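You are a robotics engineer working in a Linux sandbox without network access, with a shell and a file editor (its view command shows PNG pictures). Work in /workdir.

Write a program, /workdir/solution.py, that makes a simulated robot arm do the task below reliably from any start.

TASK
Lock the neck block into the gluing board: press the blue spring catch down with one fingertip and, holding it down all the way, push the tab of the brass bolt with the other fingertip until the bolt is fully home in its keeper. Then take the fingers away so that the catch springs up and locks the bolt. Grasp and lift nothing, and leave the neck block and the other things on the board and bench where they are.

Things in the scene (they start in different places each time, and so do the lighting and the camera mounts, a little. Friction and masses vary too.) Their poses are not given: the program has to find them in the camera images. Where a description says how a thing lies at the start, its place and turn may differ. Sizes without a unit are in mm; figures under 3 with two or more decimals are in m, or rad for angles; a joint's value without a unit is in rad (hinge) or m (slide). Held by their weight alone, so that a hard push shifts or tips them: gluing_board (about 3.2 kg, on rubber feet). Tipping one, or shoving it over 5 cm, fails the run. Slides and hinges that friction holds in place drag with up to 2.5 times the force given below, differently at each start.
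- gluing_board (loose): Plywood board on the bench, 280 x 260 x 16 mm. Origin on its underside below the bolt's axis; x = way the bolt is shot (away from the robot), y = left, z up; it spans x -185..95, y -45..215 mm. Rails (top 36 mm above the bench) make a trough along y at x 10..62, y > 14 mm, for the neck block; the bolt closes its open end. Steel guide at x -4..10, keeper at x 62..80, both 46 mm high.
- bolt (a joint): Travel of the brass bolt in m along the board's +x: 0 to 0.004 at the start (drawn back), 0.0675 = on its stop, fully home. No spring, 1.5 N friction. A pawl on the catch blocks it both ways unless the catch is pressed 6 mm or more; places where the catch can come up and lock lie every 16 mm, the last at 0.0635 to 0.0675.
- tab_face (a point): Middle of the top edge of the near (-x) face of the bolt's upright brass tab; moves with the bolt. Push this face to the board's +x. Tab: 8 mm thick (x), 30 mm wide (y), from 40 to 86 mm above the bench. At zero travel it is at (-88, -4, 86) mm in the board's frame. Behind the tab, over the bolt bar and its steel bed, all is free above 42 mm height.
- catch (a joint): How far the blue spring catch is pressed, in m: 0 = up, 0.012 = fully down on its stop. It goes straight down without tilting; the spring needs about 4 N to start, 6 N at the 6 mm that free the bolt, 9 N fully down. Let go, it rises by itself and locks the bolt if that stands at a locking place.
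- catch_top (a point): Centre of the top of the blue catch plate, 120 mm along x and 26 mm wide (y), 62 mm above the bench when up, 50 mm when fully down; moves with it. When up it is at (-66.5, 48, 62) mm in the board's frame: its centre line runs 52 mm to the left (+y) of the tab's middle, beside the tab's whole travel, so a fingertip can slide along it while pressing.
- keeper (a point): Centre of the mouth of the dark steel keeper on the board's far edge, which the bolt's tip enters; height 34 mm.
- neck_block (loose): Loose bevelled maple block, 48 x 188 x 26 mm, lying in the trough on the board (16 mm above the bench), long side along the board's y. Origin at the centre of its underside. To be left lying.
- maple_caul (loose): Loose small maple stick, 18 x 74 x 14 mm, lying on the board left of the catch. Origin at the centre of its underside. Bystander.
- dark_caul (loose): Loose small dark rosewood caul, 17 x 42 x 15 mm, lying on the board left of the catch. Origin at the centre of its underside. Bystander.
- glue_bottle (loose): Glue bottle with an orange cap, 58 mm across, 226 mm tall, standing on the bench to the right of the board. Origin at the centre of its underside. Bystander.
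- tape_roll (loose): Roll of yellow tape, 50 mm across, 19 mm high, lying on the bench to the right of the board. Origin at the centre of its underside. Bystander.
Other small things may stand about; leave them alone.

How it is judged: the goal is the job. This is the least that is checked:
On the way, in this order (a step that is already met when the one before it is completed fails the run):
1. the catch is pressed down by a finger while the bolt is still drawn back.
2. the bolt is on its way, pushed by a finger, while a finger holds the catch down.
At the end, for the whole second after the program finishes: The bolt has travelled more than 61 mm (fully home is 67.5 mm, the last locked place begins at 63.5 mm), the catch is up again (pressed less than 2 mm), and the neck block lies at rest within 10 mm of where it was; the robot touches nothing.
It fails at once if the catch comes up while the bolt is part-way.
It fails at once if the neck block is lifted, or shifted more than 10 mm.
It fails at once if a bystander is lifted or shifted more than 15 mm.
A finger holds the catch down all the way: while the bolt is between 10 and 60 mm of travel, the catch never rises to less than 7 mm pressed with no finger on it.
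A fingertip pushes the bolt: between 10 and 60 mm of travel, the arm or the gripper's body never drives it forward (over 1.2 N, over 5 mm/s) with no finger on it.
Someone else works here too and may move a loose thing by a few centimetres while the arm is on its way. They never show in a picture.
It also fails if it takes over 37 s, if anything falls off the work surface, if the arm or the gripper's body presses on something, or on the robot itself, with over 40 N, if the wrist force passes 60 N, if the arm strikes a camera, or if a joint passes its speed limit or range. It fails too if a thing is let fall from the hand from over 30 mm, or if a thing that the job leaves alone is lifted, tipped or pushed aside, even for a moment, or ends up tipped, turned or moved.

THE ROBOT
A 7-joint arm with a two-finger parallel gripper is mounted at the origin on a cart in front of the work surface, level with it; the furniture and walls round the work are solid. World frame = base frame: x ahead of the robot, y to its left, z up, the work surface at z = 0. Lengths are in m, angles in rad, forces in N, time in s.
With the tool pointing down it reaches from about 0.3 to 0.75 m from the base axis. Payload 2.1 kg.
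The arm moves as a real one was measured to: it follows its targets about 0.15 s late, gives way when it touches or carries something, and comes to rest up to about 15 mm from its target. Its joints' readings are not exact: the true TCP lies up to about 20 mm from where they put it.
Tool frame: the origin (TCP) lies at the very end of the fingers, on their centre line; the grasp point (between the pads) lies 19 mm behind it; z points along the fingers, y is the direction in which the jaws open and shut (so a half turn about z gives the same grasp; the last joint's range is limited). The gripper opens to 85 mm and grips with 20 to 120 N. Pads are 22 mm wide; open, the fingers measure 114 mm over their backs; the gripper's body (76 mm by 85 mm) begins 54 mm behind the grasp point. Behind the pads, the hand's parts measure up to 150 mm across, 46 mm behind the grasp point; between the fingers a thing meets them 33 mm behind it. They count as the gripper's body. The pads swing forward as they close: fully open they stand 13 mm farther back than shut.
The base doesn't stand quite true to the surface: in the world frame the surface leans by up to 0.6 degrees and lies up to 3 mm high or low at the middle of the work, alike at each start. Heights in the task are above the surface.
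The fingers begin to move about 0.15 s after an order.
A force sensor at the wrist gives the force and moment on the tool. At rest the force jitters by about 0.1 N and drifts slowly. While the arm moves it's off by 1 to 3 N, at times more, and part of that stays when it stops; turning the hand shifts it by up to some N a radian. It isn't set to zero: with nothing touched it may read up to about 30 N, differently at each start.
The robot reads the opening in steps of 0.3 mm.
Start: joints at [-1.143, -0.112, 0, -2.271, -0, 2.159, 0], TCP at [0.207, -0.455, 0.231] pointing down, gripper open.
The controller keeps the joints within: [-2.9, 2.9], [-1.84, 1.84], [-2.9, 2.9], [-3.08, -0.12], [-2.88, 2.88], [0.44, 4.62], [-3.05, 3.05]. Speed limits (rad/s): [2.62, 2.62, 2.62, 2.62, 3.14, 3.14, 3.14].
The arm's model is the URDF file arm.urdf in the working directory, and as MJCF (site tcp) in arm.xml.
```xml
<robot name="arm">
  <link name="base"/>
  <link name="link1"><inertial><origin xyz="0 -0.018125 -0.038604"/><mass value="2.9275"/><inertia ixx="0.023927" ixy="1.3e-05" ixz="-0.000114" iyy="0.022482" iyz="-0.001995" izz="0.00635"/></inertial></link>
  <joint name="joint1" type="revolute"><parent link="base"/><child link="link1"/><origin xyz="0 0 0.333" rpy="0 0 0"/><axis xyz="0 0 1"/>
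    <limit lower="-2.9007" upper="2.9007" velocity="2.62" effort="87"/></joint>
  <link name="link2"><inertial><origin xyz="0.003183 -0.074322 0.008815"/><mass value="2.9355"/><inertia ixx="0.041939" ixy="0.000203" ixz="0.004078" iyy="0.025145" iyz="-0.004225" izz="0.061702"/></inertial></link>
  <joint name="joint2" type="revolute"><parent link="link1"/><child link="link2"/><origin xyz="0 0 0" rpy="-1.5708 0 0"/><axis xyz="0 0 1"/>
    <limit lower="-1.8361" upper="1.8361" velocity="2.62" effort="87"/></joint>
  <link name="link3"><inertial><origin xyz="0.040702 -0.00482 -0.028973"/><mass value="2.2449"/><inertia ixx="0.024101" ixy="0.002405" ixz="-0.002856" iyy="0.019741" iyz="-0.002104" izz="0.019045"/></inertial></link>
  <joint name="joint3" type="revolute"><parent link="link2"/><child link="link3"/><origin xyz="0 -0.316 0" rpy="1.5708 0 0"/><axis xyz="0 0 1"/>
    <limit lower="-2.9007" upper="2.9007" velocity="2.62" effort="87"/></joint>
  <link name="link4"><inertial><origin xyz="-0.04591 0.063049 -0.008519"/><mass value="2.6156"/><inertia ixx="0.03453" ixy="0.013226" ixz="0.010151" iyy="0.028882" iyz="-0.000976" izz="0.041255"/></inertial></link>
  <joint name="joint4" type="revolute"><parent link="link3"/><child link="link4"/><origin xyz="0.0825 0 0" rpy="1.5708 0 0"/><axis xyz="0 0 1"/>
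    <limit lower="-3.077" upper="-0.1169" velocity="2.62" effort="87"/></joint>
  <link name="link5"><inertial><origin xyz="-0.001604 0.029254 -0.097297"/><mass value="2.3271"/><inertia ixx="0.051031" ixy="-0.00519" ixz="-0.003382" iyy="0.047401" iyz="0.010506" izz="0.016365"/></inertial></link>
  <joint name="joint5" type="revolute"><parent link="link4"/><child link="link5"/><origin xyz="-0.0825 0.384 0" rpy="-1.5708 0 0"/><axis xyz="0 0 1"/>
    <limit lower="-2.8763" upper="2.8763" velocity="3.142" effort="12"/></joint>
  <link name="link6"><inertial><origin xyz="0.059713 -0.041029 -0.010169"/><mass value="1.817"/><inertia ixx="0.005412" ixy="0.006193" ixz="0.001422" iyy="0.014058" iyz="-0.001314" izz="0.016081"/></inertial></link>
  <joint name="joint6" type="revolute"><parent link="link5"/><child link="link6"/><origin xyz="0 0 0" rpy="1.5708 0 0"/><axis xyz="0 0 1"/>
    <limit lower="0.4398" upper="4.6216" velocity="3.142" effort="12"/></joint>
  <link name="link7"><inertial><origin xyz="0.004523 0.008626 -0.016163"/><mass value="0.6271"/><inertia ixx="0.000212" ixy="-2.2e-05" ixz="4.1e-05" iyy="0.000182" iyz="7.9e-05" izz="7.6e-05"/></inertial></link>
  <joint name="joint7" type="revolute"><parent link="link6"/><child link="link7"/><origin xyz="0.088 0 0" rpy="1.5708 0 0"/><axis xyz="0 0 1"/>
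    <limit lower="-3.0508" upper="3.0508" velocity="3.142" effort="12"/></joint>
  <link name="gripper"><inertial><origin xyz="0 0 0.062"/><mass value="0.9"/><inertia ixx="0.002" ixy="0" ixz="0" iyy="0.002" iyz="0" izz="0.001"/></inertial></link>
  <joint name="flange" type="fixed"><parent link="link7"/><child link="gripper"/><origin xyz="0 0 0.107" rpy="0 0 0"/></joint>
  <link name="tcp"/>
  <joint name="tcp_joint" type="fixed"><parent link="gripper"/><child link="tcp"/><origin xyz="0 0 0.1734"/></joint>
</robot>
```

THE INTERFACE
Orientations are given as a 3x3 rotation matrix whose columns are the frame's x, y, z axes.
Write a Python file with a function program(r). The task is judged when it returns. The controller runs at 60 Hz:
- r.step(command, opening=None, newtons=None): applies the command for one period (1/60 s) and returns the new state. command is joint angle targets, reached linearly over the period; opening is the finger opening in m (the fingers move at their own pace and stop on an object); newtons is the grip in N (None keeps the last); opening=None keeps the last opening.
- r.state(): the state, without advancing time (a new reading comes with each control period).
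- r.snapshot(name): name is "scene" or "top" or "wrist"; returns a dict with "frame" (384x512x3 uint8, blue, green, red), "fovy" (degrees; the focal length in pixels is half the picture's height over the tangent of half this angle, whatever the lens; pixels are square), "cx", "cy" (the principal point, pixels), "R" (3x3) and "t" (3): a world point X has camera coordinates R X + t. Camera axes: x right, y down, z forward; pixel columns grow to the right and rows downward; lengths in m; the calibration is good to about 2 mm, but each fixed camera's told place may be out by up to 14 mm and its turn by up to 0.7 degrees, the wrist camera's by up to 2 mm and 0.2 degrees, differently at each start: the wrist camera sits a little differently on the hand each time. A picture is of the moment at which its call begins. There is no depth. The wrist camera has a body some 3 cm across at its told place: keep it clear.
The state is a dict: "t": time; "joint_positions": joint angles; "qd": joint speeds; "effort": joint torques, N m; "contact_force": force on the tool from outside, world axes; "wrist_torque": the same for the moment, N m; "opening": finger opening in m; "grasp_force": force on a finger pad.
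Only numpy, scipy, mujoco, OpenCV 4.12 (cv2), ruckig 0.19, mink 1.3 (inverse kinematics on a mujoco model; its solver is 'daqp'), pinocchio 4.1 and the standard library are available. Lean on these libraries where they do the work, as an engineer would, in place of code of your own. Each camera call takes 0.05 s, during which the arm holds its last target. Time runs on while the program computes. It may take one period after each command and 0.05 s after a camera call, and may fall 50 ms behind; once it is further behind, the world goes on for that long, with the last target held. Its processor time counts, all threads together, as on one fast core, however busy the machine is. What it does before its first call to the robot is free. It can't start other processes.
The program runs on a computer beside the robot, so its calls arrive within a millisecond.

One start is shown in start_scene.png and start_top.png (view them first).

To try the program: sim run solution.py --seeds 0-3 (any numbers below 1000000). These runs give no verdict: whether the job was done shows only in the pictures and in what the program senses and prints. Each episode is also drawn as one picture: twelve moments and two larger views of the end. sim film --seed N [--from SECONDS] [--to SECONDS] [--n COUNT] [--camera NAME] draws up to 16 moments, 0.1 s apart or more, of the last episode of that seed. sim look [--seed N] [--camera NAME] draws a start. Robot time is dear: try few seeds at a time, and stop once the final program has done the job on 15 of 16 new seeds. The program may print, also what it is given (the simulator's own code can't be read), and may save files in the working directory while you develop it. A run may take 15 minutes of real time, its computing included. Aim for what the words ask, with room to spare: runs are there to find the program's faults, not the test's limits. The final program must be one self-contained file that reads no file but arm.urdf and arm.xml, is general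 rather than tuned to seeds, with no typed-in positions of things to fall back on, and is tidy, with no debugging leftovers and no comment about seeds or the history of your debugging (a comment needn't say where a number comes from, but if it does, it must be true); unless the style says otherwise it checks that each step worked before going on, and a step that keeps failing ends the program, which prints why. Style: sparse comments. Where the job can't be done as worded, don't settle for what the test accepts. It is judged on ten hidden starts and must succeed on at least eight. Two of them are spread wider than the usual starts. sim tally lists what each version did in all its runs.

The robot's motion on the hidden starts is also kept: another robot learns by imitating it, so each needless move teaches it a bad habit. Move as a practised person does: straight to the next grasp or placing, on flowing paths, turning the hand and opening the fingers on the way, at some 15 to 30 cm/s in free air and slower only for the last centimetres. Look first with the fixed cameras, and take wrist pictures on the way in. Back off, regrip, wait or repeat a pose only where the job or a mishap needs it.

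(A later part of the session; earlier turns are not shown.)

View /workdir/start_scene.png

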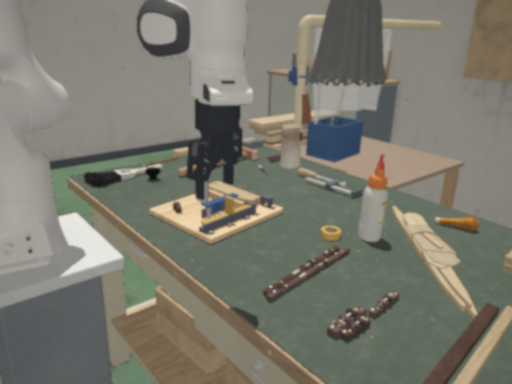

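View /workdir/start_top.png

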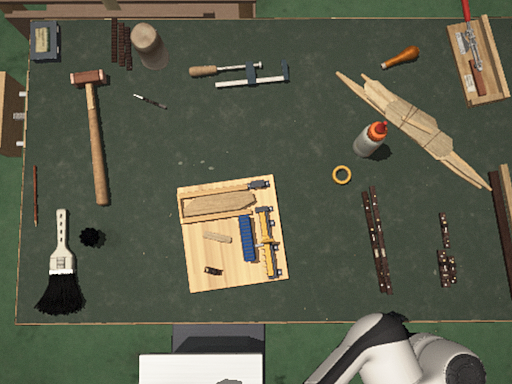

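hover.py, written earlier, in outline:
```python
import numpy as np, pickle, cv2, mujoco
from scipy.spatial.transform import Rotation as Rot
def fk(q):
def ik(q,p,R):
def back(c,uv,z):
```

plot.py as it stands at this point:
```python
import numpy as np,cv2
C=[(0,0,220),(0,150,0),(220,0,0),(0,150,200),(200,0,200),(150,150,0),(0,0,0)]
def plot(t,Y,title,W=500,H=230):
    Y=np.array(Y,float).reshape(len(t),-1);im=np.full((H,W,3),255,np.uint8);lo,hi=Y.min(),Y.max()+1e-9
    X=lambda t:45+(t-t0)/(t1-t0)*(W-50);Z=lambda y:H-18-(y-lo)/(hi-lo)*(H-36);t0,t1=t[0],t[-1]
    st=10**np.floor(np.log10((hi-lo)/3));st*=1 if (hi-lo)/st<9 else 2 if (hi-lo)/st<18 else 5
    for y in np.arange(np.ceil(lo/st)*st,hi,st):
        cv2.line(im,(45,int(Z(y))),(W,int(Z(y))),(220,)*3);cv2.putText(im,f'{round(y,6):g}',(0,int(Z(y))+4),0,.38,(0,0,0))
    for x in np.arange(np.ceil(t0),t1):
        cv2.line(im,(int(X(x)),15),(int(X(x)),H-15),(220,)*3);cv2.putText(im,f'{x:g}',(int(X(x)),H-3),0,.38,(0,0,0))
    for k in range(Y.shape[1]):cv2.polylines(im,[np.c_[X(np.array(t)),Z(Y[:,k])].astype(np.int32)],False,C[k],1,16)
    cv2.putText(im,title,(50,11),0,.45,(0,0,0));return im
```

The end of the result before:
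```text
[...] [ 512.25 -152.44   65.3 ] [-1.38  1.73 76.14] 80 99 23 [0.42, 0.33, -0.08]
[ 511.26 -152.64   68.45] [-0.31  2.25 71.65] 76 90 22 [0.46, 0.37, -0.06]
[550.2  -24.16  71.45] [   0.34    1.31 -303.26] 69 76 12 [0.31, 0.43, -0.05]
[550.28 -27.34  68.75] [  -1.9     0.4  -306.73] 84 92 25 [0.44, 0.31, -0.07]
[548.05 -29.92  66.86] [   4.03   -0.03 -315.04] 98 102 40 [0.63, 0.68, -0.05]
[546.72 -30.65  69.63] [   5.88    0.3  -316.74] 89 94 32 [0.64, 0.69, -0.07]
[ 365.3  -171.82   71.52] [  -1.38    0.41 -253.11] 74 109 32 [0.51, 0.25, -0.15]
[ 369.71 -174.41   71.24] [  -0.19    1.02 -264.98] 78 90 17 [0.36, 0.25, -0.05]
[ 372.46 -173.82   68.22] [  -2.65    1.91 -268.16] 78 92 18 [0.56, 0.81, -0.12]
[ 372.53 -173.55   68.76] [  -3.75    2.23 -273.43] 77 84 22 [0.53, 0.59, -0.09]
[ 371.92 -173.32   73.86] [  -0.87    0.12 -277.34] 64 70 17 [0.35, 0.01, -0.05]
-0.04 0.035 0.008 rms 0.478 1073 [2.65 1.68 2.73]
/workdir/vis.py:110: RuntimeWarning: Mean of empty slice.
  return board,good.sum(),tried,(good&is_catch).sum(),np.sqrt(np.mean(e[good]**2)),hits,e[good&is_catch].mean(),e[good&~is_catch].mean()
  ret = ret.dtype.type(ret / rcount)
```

```bash
cd /workdir; cat > solution.py <<'E'
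"""Shoot the gluing board's bolt with one fingertip while the other holds the catch down.

A board pose is (x, y, z, tilt about x, tilt about y, yaw) in the world frame.
"""
from collections import deque

import cv2
import mujoco
import numpy as np
from ruckig import InputParameter, Ruckig, Trajectory
from scipy.interpolate import BPoly
from scipy.ndimage import map_coordinates
from scipy.spatial.transform import Rotation

# Board frame
CATCH = np.array([-0.0665, 0.048, 0.062])
CATCH_LENGTH, CATCH_WIDTH, CATCH_STROKE = 0.120, 0.026, 0.012
TAB = np.array([-0.088, -0.004, 0.086])
BOLT_TAIL = np.array([-0.170, 0.0, 0.040])
BOLT_HOME = 0.0675
HOME_TOLERANCE = 0.002

# Hand
PAD_HALF_WIDTH, PAD_THICKNESS = 0.011, 0.0075
OPENING = CATCH[1] - TAB[1] - PAD_THICKNESS
LEAN = np.radians(6)  # the fingertip leads, so that only it meets the tab
LANDING = np.array([TAB[0] - PAD_HALF_WIDTH - 0.008, (CATCH[1] + TAB[1]) / 2, CATCH[2]])
FINISH_X = TAB[0] + BOLT_HOME - PAD_HALF_WIDTH

# Motion
DT = 1 / 60
CRUISE, TOUCH_SPEED, SLIDE_SPEED, SEAT_SPEED = 0.27, 0.035, 0.055, 0.018
PRESS = 12.5
BOTTLE_CLEARANCE = 0.17
TRIES = 3

# Response of the arm to its targets
LAG = 0.16
JOINT_STIFFNESS = np.diag([40.0, 30, 50, 25, 35, 25, 10])
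FLANGE_STIFFNESS = np.diag([750.0, 750, 750, 15, 15, 15])
JOINT_FRICTION = np.array([0.4, 1.0, 0.4, 0.9, 0.7, 0.4, 0.45])
JOINT_BIAS = np.array([0, -1.1, 0, 0.65, 0, 0.4, 0])
TRIM_RATE = np.array([1800.0, 1800, 2400, 50, 50, 50])


class Failure(Exception):
    pass


def turn(rotvec):
    return Rotation.from_rotvec(rotvec).as_matrix()


def turn_between(start, end):
    return Rotation.from_matrix(end @ start.T).as_rotvec()


def ease(u):
    u = np.clip(u, 0, 1)
    return u * u * (3 - 2 * u)


def axes(board):
    return turn([board[3], board[4], 0]) @ turn([0, 0, board[5]])


def to_world(board, points):
    return points @ axes(board).T + board[:3]


def to_board(board, points):
    return (points - board[:3]) @ axes(board)


def hand_attitude(yaw):
    return turn([0, 0, yaw]) @ turn([0, -LEAN, 0]) @ np.diag([1.0, -1, -1])


def outline(x0, x1, y0, y1, top, thickness, spacing, is_catch):
    """Rows of (point, outward normal, thickness, is_catch) round the top of a plate."""
    xs, ys = np.arange(x0 + 0.005, x1 - 0.004, spacing), np.arange(y0 + 0.005, y1 - 0.004, spacing / 2)
    ends = [(x, y, top, n, 0, 0, thickness, is_catch) for x, n in ((x0, -1), (x1, 1)) for y in ys]
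    sides = [(x, y, top, 0, n, 0, thickness, is_catch) for y, n in ((y0, -1), (y1, 1)) for x in xs]
    return np.array(ends + sides)


EDGES = np.vstack([outline(-0.1265, -0.0065, 0.035, 0.061, 0.062, 0.004, 0.005, True),
                   outline(-0.185, 0.095, -0.045, 0.215, 0.016, 0.013, 0.012, False)])


class Picture:
    """A snapshot with its geometry; hand is the tool pose for a wrist picture."""

    def __init__(self, shot, hand=None):
        self.frame, self.hand = shot["frame"], hand
        self.R, self.t = np.array(shot["R"]), np.array(shot["t"])
        self.eye = -self.R.T @ self.t
        self.focal = self.frame.shape[0] / 2 / np.tan(np.radians(shot["fovy"]) / 2)
        self.centre = np.array([shot["cx"], shot["cy"]])
        self.barrel = 0.03 if hand else 0.0

    def project(self, points):
        local = points @ self.R.T + self.t
        flat = local[:, :2] / local[:, 2:]
        return self.focal * flat / (1 + self.barrel * np.sum(flat ** 2, axis=1, keepdims=True)) + self.centre

    def on_plane(self, pixels, z):
        flat = (pixels - self.centre) / self.focal
        flat *= 1 + self.barrel * np.sum(flat ** 2, axis=1, keepdims=True)
        rays = np.c_[flat, np.ones(len(flat))] @ self.R
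        return (self.eye + rays * (z - self.eye[2]) / rays[:, 2:])[:, :2]

    def warmth(self, pixels):
        """Red against blue, which shadows hardly change: wood and brass > 0, the catch < 0."""
        at = [pixels[..., 1], pixels[..., 0]]
        blue, red = (map_coordinates(self.frame[..., k], at, float, order=1, mode="nearest") for k in (0, 2))
        return (red - blue) / (red + blue + 20)

    def sees(self, points):
        pixels = self.project(points)
        seen = np.all((pixels > 4) & (pixels < np.array(self.frame.shape[1::-1]) - 5), axis=1)
        if self.hand:
            position, attitude = self.hand
            eye, rays = (self.eye - position) @ attitude, (points - self.eye) @ attitude
            x, y, _ = (eye - rays * eye[2] / rays[:, 2:]).T
            between_fingers = (x < 0.035) & (abs(y) < OPENING / 2 - 0.004)
            seen &= (x < -PAD_HALF_WIDTH - 0.003) | between_fingers
        return seen

    def patches(self, low, high, z, least_area):
        """Outlines of the patches within an HSV range, largest first, taken to lie at height z."""
        mask = cv2.inRange(cv2.cvtColor(self.frame, cv2.COLOR_BGR2HSV), low, high)
        mask = cv2.morphologyEx(mask, cv2.MORPH_CLOSE, np.ones((3, 3), np.uint8))
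        contours, _ = cv2.findContours(mask, cv2.RETR_EXTERNAL, cv2.CHAIN_APPROX_NONE)
        contours = sorted(contours, key=cv2.contourArea, reverse=True)
        return [self.on_plane(c[:, 0], z) for c in contours if cv2.contourArea(c) >= least_area]


def guesses_from_catch(picture, prior):
    """Board poses that put the near end of the catch on a blue patch."""
    for patch in picture.patches((100, 90, 35), (125, 255, 255), prior[2] + CATCH[2], 100)[:2]:
        corners = cv2.boxPoints(cv2.minAreaRect(np.float32(patch * 1000)))
        side = max(np.diff(corners[:3], axis=0), key=np.linalg.norm)
        board = prior.copy()
        board[5] += (np.arctan2(side[1], side[0]) - prior[5] + np.pi / 2) % np.pi - np.pi / 2
        flat = axes(board)[:2, :2]
        x, y = (patch @ flat).T
        end = y[x < x.min() + CATCH_WIDTH / 2]
        board[:2] = flat @ ([x.min() + CATCH_LENGTH / 2, (end.min() + end.max()) / 2] - CATCH[:2])
        yield board


def find_edges(picture, board, reach):
    """Search up to reach pixels across each visible model edge for the change of colour."""
    points, normals = EDGES[:, :3].copy(), EDGES[:, 3:6]
    side_shows = np.sum((to_board(board, picture.eye) - points) * normals, axis=1) > 0
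    points[:, 2] -= side_shows * EDGES[:, 6]
    seen = picture.sees(to_world(board, points))
    points, normals, is_catch = points[seen], normals[seen], EDGES[seen, 7] > 0
    pixels = picture.project(to_world(board, points))
    along = picture.project(to_world(board, points + 0.001 * np.cross([0, 0, 1], normals))) - pixels
    outward = along[:, ::-1] * [-1, 1] / np.linalg.norm(along, axis=1, keepdims=True)
    offsets = np.arange(-reach - 2, reach + 2.1, 0.5)
    warmth = picture.warmth(pixels[:, None] + offsets[:, None] * outward[:, None])
    inside = np.where(is_catch[:, None], warmth < -0.17, warmth > 0.07)
    is_edge = np.lib.stride_tricks.sliding_window_view(inside, 8, axis=1) @ np.repeat([1, -1], 4) == 4
    middles = offsets[3:-4] + 0.25
    nearest = middles[np.argmin(np.where(is_edge, abs(middles), np.inf), axis=1)]
    found = is_edge.any(axis=1)
    hits = pixels + nearest[:, None] * outward
    return points[found], hits[found], outward[found], is_catch[found], len(points)


def fit_board(picture, guess):
    """Refine a pose on the edges of board and catch; returns it and the share of edges that agree."""
    slack = np.array([0.02, 0.02, 0.005, 0.003, 0.003, 0.1] if picture.hand else [0.02, 0.02, 1e-4, 1e-4, 1e-4, 0.1])
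    board = guess.copy()

    def misfit(pose):
        return np.sum((picture.project(to_world(pose, points)) - hits) * outward, axis=1)

    for reach in (16, 8, 4, 3):
        points, hits, outward, is_catch, tried = find_edges(picture, board, reach)
        if len(points) < 30:
            return guess, 0.0
        error = misfit(board)
        jacobian = np.array([(misfit(board + d) - error) / 1e-5 for d in 1e-5 * np.eye(6)]).T
        step = np.zeros(6)
        for scale in np.geomspace(reach, 1, 5):
            weighted = jacobian.T / (1 + ((error + jacobian @ step) / scale) ** 2)
            step = -np.linalg.solve(weighted @ jacobian + np.diag(slack ** -2),
                                    weighted @ error + (board - guess) / slack ** 2)
        board += step
    agree = abs(misfit(board)) < 2
    return board, agree.sum() / tried if np.sum(agree & is_catch) >= 6 else 0.0


def locate_board(picture, prior):
    fits = [fit_board(picture, guess) for guess in (prior, *guesses_from_catch(picture, prior))]
    board, agreement = max(fits, key=lambda fit: fit[1])
    return board if agreement > 0.6 else None


def bolt_travel(picture, board):
    """Travel of the bolt from where its brass tail meets the steel bed, or None if unseen."""
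    travels = np.arange(-0.008, BOLT_HOME + 0.012, 0.00025)
    points = to_world(board, BOLT_TAIL + np.outer(travels, [1, 0, 0]))
    brass = np.sign(picture.warmth(picture.project(points)) - 0.2) * picture.sees(points)
    match = np.correlate(brass, np.repeat([-1, 1], 16) / 32, "same")
    return travels[np.argmax(match)] if match.max() > 0.8 else None


class Arm:
    """Cartesian control that makes up for the arm's softness and joint friction."""

    def __init__(self, robot):
        self.model = mujoco.MjModel.from_xml_path("arm.xml")
        self.data = mujoco.MjData(self.model)
        self.robot = robot
        self.history = deque(maxlen=12)
        self.force_zero = np.zeros(3)
        self.read(robot.state())
        self.zero_force()
        self.q_aim = self.q.copy()
        self.q_lagged = np.array([self.q, self.q])
        self.command, self.q_rate = self.q.copy(), np.zeros(7)
        self.aim, self.aim_attitude = self.position, self.attitude
        self.aim_time = self.start_time = self.time
        self.trim = np.zeros(6)

    def kinematics(self, q):
        self.data.qpos[:] = q
        mujoco.mj_kinematics(self.model, self.data)
        mujoco.mj_comPos(self.model, self.data)
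        tcp, jacobian = self.data.site("tcp"), np.zeros((6, 7))
        mujoco.mj_jacSite(self.model, self.data, jacobian[:3], jacobian[3:], tcp.id)
        return tcp.xpos.copy(), tcp.xmat.reshape(3, 3).copy(), jacobian

    def read(self, state):
        self.time, self.q = state["t"], np.array(state["joint_positions"])
        self.opening = state["opening"]
        self.position, self.attitude, self.jacobian = self.kinematics(self.q)
        flange = np.zeros((6, 7))
        mujoco.mj_jacBody(self.model, self.data, flange[:3], flange[3:], self.model.body("gripper").id)
        self.stiffness = JOINT_STIFFNESS + flange.T @ FLANGE_STIFFNESS @ flange
        self.history.append(np.r_[state["contact_force"], self.jacobian[:3] @ state["qd"]])
        recent = np.array(self.history)
        self.force = recent[-3:, :3].mean(axis=0) - self.force_zero
        self.velocity = recent[-6:, 3:].mean(axis=0)

    def zero_force(self):
        self.force_zero = np.median(self.history, axis=0)[:3]
        self.force = np.zeros(3)

    def within_range(self, q):
        return np.clip(q, self.model.jnt_range[:, 0] + 0.03, self.model.jnt_range[:, 1] - 0.03)

    def solve(self, position, attitude):
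        q, moving = self.q_aim.copy(), [0, 1, 3, 4, 5, 6]  # the elbow stays upright
        for _ in range(2):
            at, turned, jacobian = self.kinematics(q)
            error, part = np.r_[position - at, turn_between(turned, attitude)], jacobian[:, moving]
            q[moving] += np.linalg.solve(part.T @ part + 1e-4 * np.eye(6), part.T @ error)
        return self.within_range(q)

    @property
    def interval(self):
        """Time from the last aim to the next; longer than a period after a picture."""
        return self.time + DT - self.aim_time

    def step(self, position, attitude, push=(0, 0, 0), hold_height=True):
        """Aim at a pose for one period while exerting the force push."""
        dt, q = self.interval, self.solve(position, attitude)
        self.q_rate = np.clip((q - self.q_aim) / dt, -1.5, 1.5)
        follow = 1 - np.exp(-2 * dt / LAG)
        self.q_lagged[0] += follow * (self.q_aim + self.q_rate * (dt - DT) / 2 - self.q_lagged[0])
        self.q_lagged[1] += follow * (self.q_lagged[0] - self.q_rate * (dt - DT) / 2 - self.q_lagged[1])
        self.q_aim += self.q_rate * dt
        self.aim, self.aim_attitude, self.aim_time = position, attitude, self.time + DT

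        due, due_attitude, _ = self.kinematics(self.q_lagged[1])
        error = np.r_[due - self.position, turn_between(self.attitude, due_attitude)]
        error[2] *= hold_height
        limit = np.repeat([20, 3], 3)
        self.trim = np.clip(self.trim + TRIM_RATE * error * DT, -limit, limit)
        wrench = self.trim + 0.15 * TRIM_RATE * error + np.r_[push, 0, 0, 0]
        torque = self.jacobian.T @ wrench + JOINT_FRICTION * np.tanh(self.q_rate / 0.02)
        torque += JOINT_BIAS * ease((self.time - self.start_time) / 0.3)
        self.send(self.q_aim + np.linalg.solve(self.stiffness, torque))

    def send(self, command):
        self.command = self.within_range(command)
        self.read(self.robot.step(self.command, opening=OPENING))

    def picture(self):
        # The target is held during the call; leading it keeps the arm flowing.
        self.send(self.command + self.q_rate * 2.5 * DT)
        picture = Picture(self.robot.snapshot("wrist"), (self.position, self.attitude))
        self.read(self.robot.state())
        return picture


class Correction:
    """An offset (x, y, z, yaw) that glides to its latest target."""

    def __init__(self):
        self.planner, self.state, self.path = Ruckig(4), InputParameter(4), Trajectory(4)
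        self.state.current_position = [0.0] * 4
        self.state.max_velocity = [0.12, 0.12, 0.06, 0.6]
        self.state.max_acceleration = [0.4, 0.4, 0.3, 2.0]
        self.state.max_jerk = [3.0, 3.0, 2.0, 15.0]
        self.value, self.target = np.zeros(4), np.zeros(4)

    def advance(self, dt):
        state = self.state
        if np.abs(self.target - self.value).max() > 1e-6:
            state.target_position = self.target.tolist()
            self.planner.calculate(state, self.path)
            state.current_position, state.current_velocity, state.current_acceleration = self.path.at_time(dt)
            self.value = np.array(state.current_position)
        return self.value


def survey(robot):
    """The board's pose and the places of orange things that may be the bottle's cap."""
    for _ in range(TRIES):
        picture = Picture(robot.snapshot("top"))
        board = locate_board(picture, np.zeros(6))
        if board is not None:
            caps = picture.patches((0, 160, 110), (13, 255, 255), 0.19, 25)
            return board, [cap.mean(axis=0) for cap in caps]
    raise Failure("the top camera does not show the board and its catch")


def plan_path(start, goal, caps):
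    """Points of a curve that ends straight down on the goal, bowed only if the bottle is in the way."""
    above = goal + [0, 0, min(0.17, start[2] - goal[2])]
    sideways = np.cross([0, 0, 1], goal - start)
    options = []
    for bow in np.linspace(-0.6, 0.6, 25):
        knots = np.array([start, (start + above) / 2 + bow * sideways, above, (above + goal) / 2, goal])
        points = BPoly(knots[:, None], [0, 1])(np.linspace(0, 1, 300))
        room = min([BOTTLE_CLEARANCE] + [np.linalg.norm(points[:, :2] - cap, axis=1).min() for cap in caps])
        options.append((room - 0.03 * abs(bow), points))
    return max(options, key=lambda option: option[0])[1]


def approach(arm, board, caps):
    """Sweep in and land on the catch, steering by wrist pictures. Returns the board and any trouble."""
    goal, yaw, start_attitude = to_world(board, LANDING), board[5], arm.aim_attitude
    points = plan_path(arm.aim, goal, caps)
    points = np.vstack([points, goal - [0, 0, 0.016]])
    distances = np.r_[0, np.cumsum(np.linalg.norm(np.diff(points, axis=0), axis=1))]
    length = distances[-2]
    swing = turn_between(start_attitude, hand_attitude(yaw))
    looks = [left for left in (0.21, 0.145, 0.09, 0.045) if left < length]
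    correction, done, speed, seen, zeroed = Correction(), 0.0, 0.0, False, False
    while done < distances[-1]:
        left = length - done
        if looks and left < looks[0]:
            looks.pop(0)
            found = locate_board(arm.picture(), board)
            if found is not None:
                board, seen = found, left < 0.1
                correction.target = np.r_[to_world(board, LANDING) - goal, board[5] - yaw]
            if not looks and not seen:
                return board, "the wrist camera does not show the board"
            if not looks and abs(arm.opening - OPENING) > 0.004:
                return board, "the fingers are not at their opening"
        wanted = min(CRUISE, TOUCH_SPEED + 1.9 * max(0, left - 0.004))
        if left < 0.06 and np.linalg.norm((correction.target - correction.value)[:2]) > 0.006:
            wanted = 0.0  # line up before passing the top of the tab
        dt = arm.interval
        speed += np.clip(wanted - speed, -0.7 * dt, 0.6 * dt)
        done += speed * dt
        offset = correction.advance(dt)
        position = np.array([np.interp(done, distances, axis) for axis in points.T]) + offset[:3]
        turned = turn(swing * ease(done / max(length - 0.08, 0.02)))
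        arm.step(position, turn([0, 0, offset[3]]) @ turned @ start_attitude)

        miss = to_board(board, arm.position) - LANDING
        if not zeroed and miss[2] < 0.04:
            arm.zero_force()
            zeroed = True
        if zeroed and arm.force[2] > 2.5 and miss[2] < 0.008:
            return board, None if np.abs(miss[:2]).max() < 0.007 else "the finger landed off its mark"
        if np.linalg.norm(arm.force) > (6 if zeroed else 15):
            return board, "the hand met something above the catch"
    return board, "the finger did not meet the catch"


def press_catch(arm, board):
    """Press the catch on to its stop. Returns any trouble."""
    start, top, began = arm.aim, arm.position[2], arm.time
    bottom = np.r_[start[:2], top - CATCH_STROKE]
    while arm.time - began < 2.0:
        elapsed = arm.time - began
        if elapsed > 0.5:
            keep_pressing(arm)
        arm.step(start + (bottom - start) * min(1, elapsed / 0.2), arm.aim_attitude,
                 [0, 0, -PRESS * min(1, elapsed / 0.35)], hold_height=False)
        depth = top - arm.position[2]
        if arm.force[2] > PRESS - 2 and arm.velocity[2] > -0.008 and depth > 0.008:
            return None
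    return "the catch does not go down to its stop"


def keep_pressing(arm):
    arm.trim[2] += 2.0 * (arm.force[2] - PRESS) * DT


def push_bolt(arm, board, force_limit):
    """Slide along the pressed catch until the bolt will go no farther."""
    forward, began, speed = axes(board)[:, 0], arm.time, 0.0
    aim, drag = to_board(board, arm.aim), 0.0
    while aim[0] < FINISH_X + 0.025:
        wanted = np.clip(SEAT_SPEED + 3 * (FINISH_X - 0.002 - aim[0]), SEAT_SPEED, SLIDE_SPEED)
        speed = min(wanted, speed + 0.25 * DT)
        aim += [speed * DT, 3 * (LANDING[1] - aim[1]) * DT, 0]
        if arm.time - began < 0.25:
            arm.trim[:3] += forward * 1.6 * PRESS * DT  # take up the fingertip's friction
        keep_pressing(arm)
        arm.step(to_world(board, aim), arm.aim_attitude, [0, 0, -PRESS], hold_height=False)
        resistance, pace = -arm.force @ forward, arm.velocity @ forward
        near_home = to_board(board, arm.position)[0] > FINISH_X - 0.006
        if not near_home:
            drag += 0.1 * (resistance - drag)
        if resistance > force_limit or (near_home and pace < 0.005 and resistance > drag + 3):
            return


def look_at_bolt(arm, board):
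    for _ in range(TRIES):
        picture = arm.picture()
        fitted, _ = fit_board(picture, board)
        travel = bolt_travel(picture, fitted)
        if travel is not None:
            return travel
    return None


def withdraw(arm, board, press):
    """Ease off and rise clear of the tab. Returns how far the catch followed the finger up."""
    forward, start, aim, trim, began = axes(board)[:, 0], arm.position, arm.aim, arm.trim.copy(), arm.time
    followed = 0.0
    while arm.time - began < 1.35:
        elapsed = arm.time - began
        loaded, rise = 1 - ease(elapsed / 0.3), ease((elapsed - 0.1) / 1.1) ** 1.5
        if loaded > 0:
            arm.trim = trim * loaded
        back = 0.003 * ease(elapsed / 0.5) + 0.009 * rise
        position = start + (aim - start) * loaded - forward * back + [0, 0, 0.075 * rise]
        arm.step(position, arm.aim_attitude, [0, 0, -press * (1 - ease(elapsed / 0.6))])
        if arm.force[2] > 2 and arm.position[2] - start[2] < 0.02:
            followed = arm.position[2] - start[2]
    return followed


def lock_bolt(robot):
    board, caps = survey(robot)
    arm = Arm(robot)
    for _ in range(TRIES):
        board, trouble = approach(arm, board, caps)
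        press = 0.0 if trouble else PRESS
        trouble = trouble or press_catch(arm, board)
        if not trouble:
            break
        withdraw(arm, board, press)
    else:
        raise Failure(trouble)
    push_bolt(arm, board, 25)
    followed = withdraw(arm, board, PRESS)
    travel = look_at_bolt(arm, board)
    print(followed, travel)


def program(r):
    try:
        lock_bolt(r)
    except Failure as failure:
        print(f"Stopped: {failure}.")
E
cat > tail.py <<'E'

import pickle as _pk
_program=program
class _Rec:
    def __init__(s,r): s.r=r;s.log=[];s.pics=[];s.ev=[]
    def state(s): return s.r.state()
    def step(s,q,**k):
        st=s.r.step(q,**k);s.log.append((np.array(q),st,_arm[0].aim.copy(),_arm[0].force_zero.copy(),_arm[0].aim_attitude.copy()));return st
    def snapshot(s,n):
        st=s.r.state();c=s.r.snapshot(n);s.pics.append((n,c,st));return c
_arm=[None]
_init=Arm.__init__
def _i(self,r): _arm[0]=self;_init(self,r)
Arm.__init__=_i
def program(r):
    rec=_Rec(r);np.set_printoptions(precision=1,suppress=True)
    def wrap(n):
        f=globals()[n]
        def g(*a,**k):
            o=f(*a,**k);t=_arm[0].time if _arm[0] else 0;rec.ev.append((n,t,o));return o
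        globals()[n]=g
    for n in('locate_board','approach','press_catch','push_bolt','withdraw','bolt_travel','survey'):wrap(n)
    try:_program(rec)
    finally:
        rec.snapshot('wrist');rec.snapshot('scene');rec.snapshot('top')
        name=f'd/r{int(abs(rec.pics[0][1]["t"][0])*1e7)}.pkl';print(name)
        _pk.dump(dict(log=rec.log,pics=rec.pics,ev=rec.ev),open(name,'wb'))
E
cat > an.py <<'E'
import sys,re,pickle,cv2,numpy as np
from solution import *
from hover import fk
from plot import plot
np.set_printoptions(precision=1,suppress=True,linewidth=170)
cols=[];ims=[]
for f in re.findall(r'd/r\d+.pkl',open('out.txt').read()):
    d=pickle.load(open(f,'rb'));L=d['log'];print(f)
    b=[o for n,t,o in d['ev'] if n=='approach'][-1][0];A=axes(b)
    for n,t,o in d['ev']:
        if n=='locate_board' and o is not None:o=np.r_[to_board(b,to_world(o,LANDING))-LANDING,o[3:5],o[5]-b[5]]*1e3
        if n in('approach','survey'):o=o[1] if n=='approach' else np.array(o[1])*1e3
        print('  ',n,round(t,2),str(o).replace('\n',''))
    t=np.array([l[1]['t'] for l in L]);K=[fk(l[1]['joint_positions']) for l in L];pm=to_board(b,np.array([k[0] for k in K]));aim=to_board(b,np.array([l[2] for l in L]))
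    F=np.array([l[1]['contact_force']-l[3] for l in L])@A;m=t>t[np.argmax(pm[:,2]<.11)]
    rot=np.degrees([turn_between(l[4],k[1])@A for l,k in zip(L,K)])
    cols.append(np.vstack([plot(t[m],(pm[m]-LANDING)*1e3,'pos'),plot(t[m],(pm-np.array([np.interp(t-.15,t,x) for x in aim.T]).T)[m]*1e3,'err'),plot(t[1:],np.diff(pm,axis=0)/np.diff(t)[:,None],'v'),plot(t[m],F[m],'F'),plot(t[m],np.c_[rot,[l[1]['opening']*1e3-44.5 for l in L]][m],'rot,open')]))
    w=[c['frame'] for n,c,s in d['pics'] if n=='wrist'];ims.append(np.hstack([w[3],w[-3],w[-1]]))
cv2.imwrite('b.png',np.hstack(cols[:4]));cv2.imwrite('a.png',np.vstack(ims[:4]))
E
cat > go.sh <<'E'
cat solution.py tail.py > dev.py; sim run dev.py --seeds $1 | tee out.txt; python an.py
E
sh go.sh 20-21
```

View /workdir/b.png

View /workdir/a.png

```text
seed 20: ran (8.23 s)
  peaks (forces smoothed over 0.04 s; joint_speed as a share of its limit): {'wrist_N': 30.91, 'joint_speed': 0.25}
  printed:
    0.012629492694151034 0.06475000000000006
    d/r1582179.pkl
seed 21: ran (9.03 s)
  peaks (forces smoothed over 0.04 s; joint_speed as a share of its limit): {'wrist_N': 27.77, 'joint_speed': 0.24}
  printed:
    0.012975267020473857 0.06500000000000006
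    d/r1512254.pkl
seed 20 drawn, picture: /workdir/pics/film_9_20.png
seed 21 drawn, picture: /workdir/pics/film_9_21.png
2 run
d/r1582179.pkl
   locate_board 0 [-9.8 -6.6 -9.   0.   0.  -4. ]
   survey 0 [[ 676.6 -380.5] [ 888.8 -535.2] [ 988.3 -678.1]]
   locate_board 1.12 [-3.9 -8.8  0.2 -2.4 -1.1 -0.9]
   locate_board 1.37 [-1.8 -6.8  1.2 -4.3 -1.5 -5.4]
   locate_board 1.58 [-0.2 -3.1  0.3 -5.6 -2.2 -1.4]
   locate_board 1.87 [ 0.   0.   0.  -6.  -3.7  0. ]
   approach 2.83 None
   press_catch 3.35 None
   push_bolt 5.37 None
   withdraw 6.72 0.012629492694151034
   bolt_travel 6.78 0.06475000000000006
d/r1512254.pkl
   locate_board 0 [-3.  21.3 -7.6  0.  -0.  -9.7]
   survey 0 [[ 712.3 -404.5] [1023.6 -658.2] [ 902.8 -513.1]]
   locate_board 1.97 [-0.1 -4.4  2.  -0.9 -0.5 -4.1]
   locate_board 2.22 [ 0.9 -2.9  1.2 -2.1 -0.6 -4.6]
   locate_board 2.43 [ 0.6 -1.4  2.9  0.6 -4.2 -2.3]
   locate_board 2.72 [-0.   0.   0.  -0.9 -5.   0. ]
   approach 3.65 None
   press_catch 4.15 None
   push_bolt 6.15 None
   withdraw 7.52 0.012975267020473857
   bolt_travel 7.58 0.06500000000000006
```

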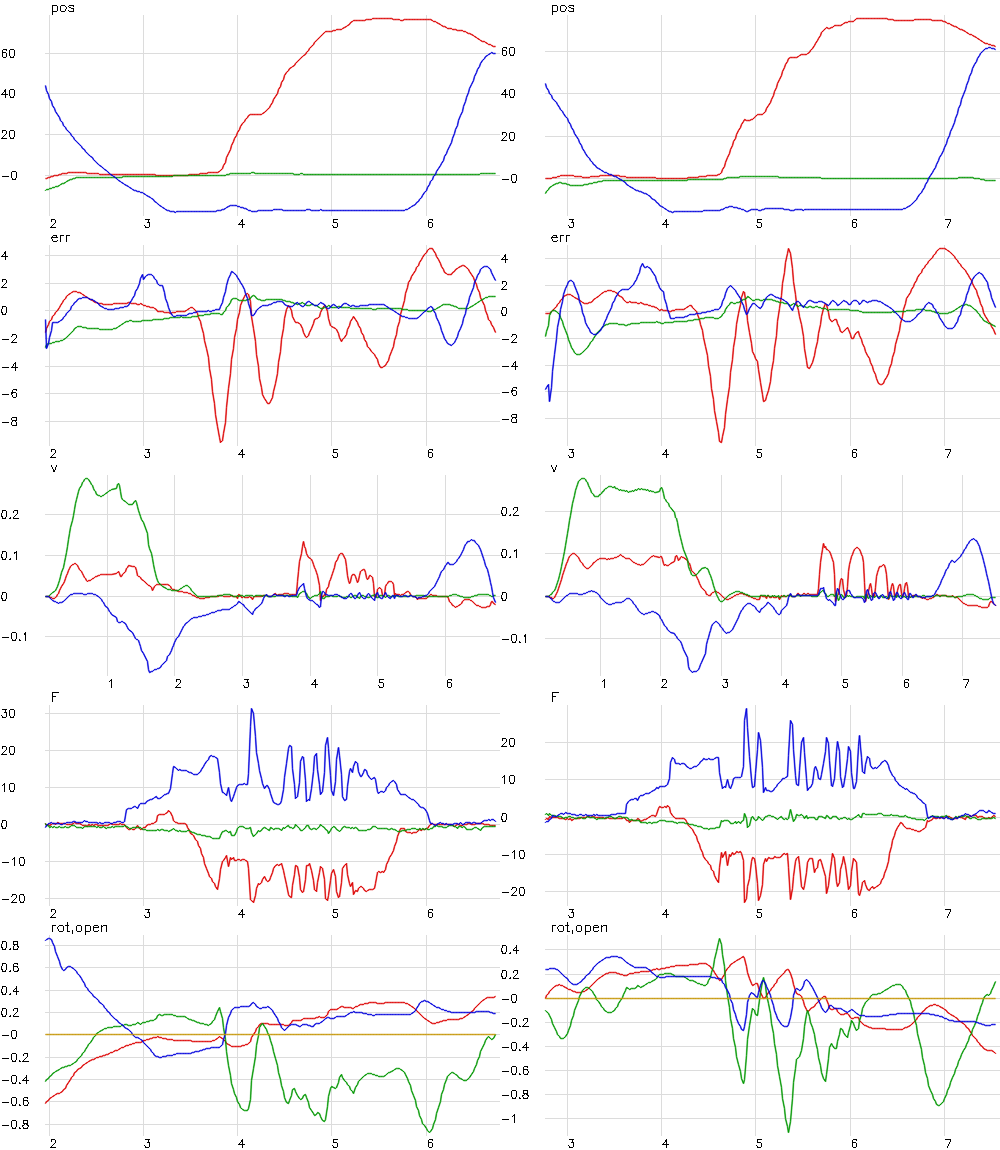

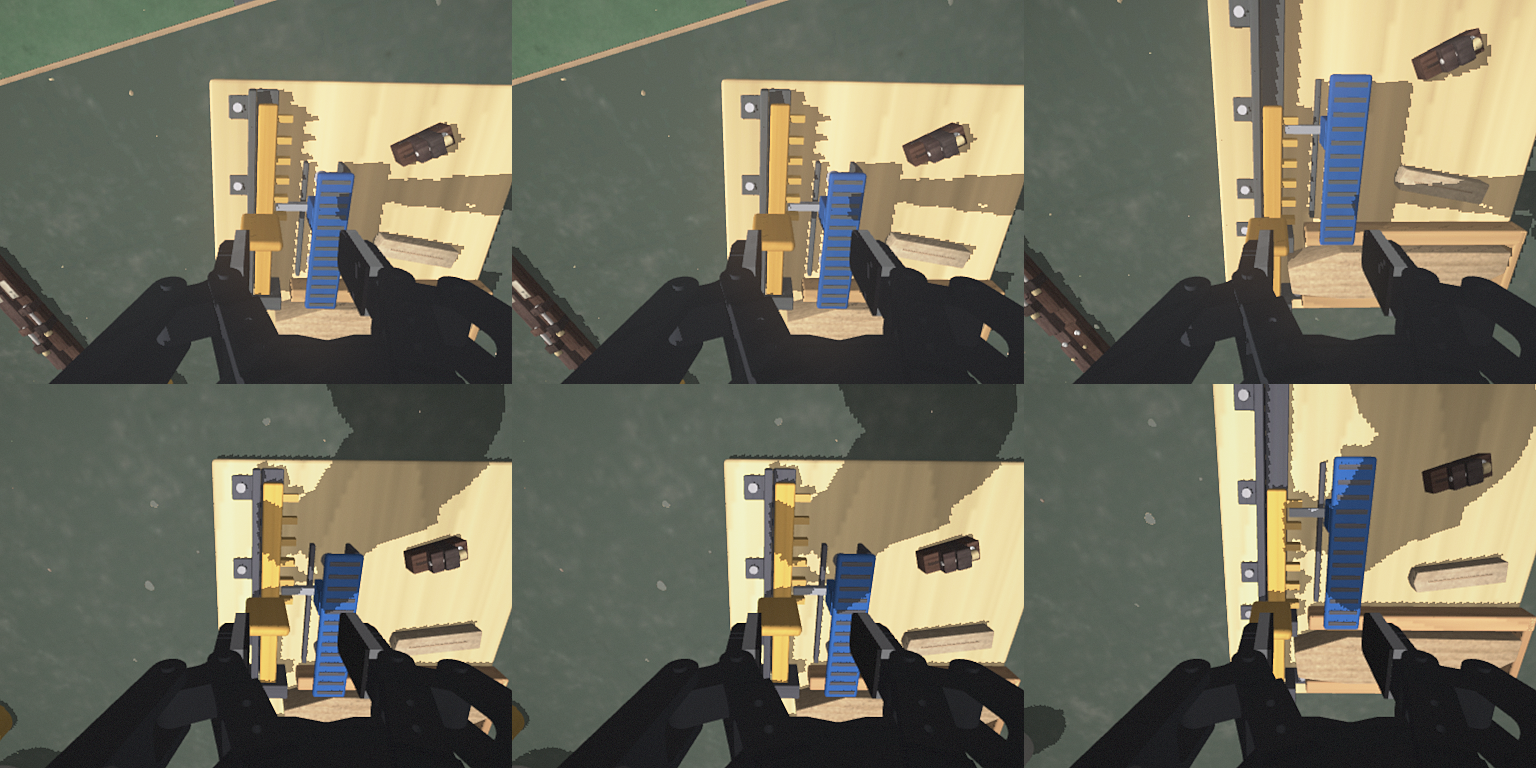

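```bash
cd /workdir; cat > cal.py <<'E'
import pickle,glob
from solution import *
from hover import fk
rows=[]
for f in sorted(glob.glob('d/r*.pkl')):
    d=pickle.load(open(f,'rb'));b=[o for n,t,o in d['ev'] if n=='approach'][-1][0]
    for n,c,s in d['pics'][2:5]:
        P=Picture(c,fk(s['joint_positions'])[:2]);bb,a=fit_board(P,b);print(a,bolt_travel(P,bb))
    for z,x0 in((.086,-.100),(.040,-.185)):
        X,Y=np.meshgrid(x0+np.arange(300)*1e-4,np.arange(-250,200)*1e-4)
        uv=P.project(to_world(bb,np.c_[X.ravel(),Y.ravel(),np.full(X.size,z)])).reshape(*X.shape,2).astype('f4')
        im=cv2.remap(P.frame,uv,None,cv2.INTER_CUBIC)
        for k in range(0,300,20):cv2.line(im,(k,180),(k,200 if k%100 else 230),(255,0,0))
        rows.append(im)
cv2.imwrite('a.png',np.hstack(rows))
E
python cal.py
```

View /workdir/a.png

View /workdir/pics/film_9_20.png

```text
0.9294117647058824 -0.001999999999999995
0.9484536082474226 -0.0017499999999999946
0.9397590361445783 -0.000999999999999994
0.9175257731958762 -0.0007499999999999937
0.9607843137254902 -0.000999999999999994
0.9431818181818182 -0.0007499999999999937
```

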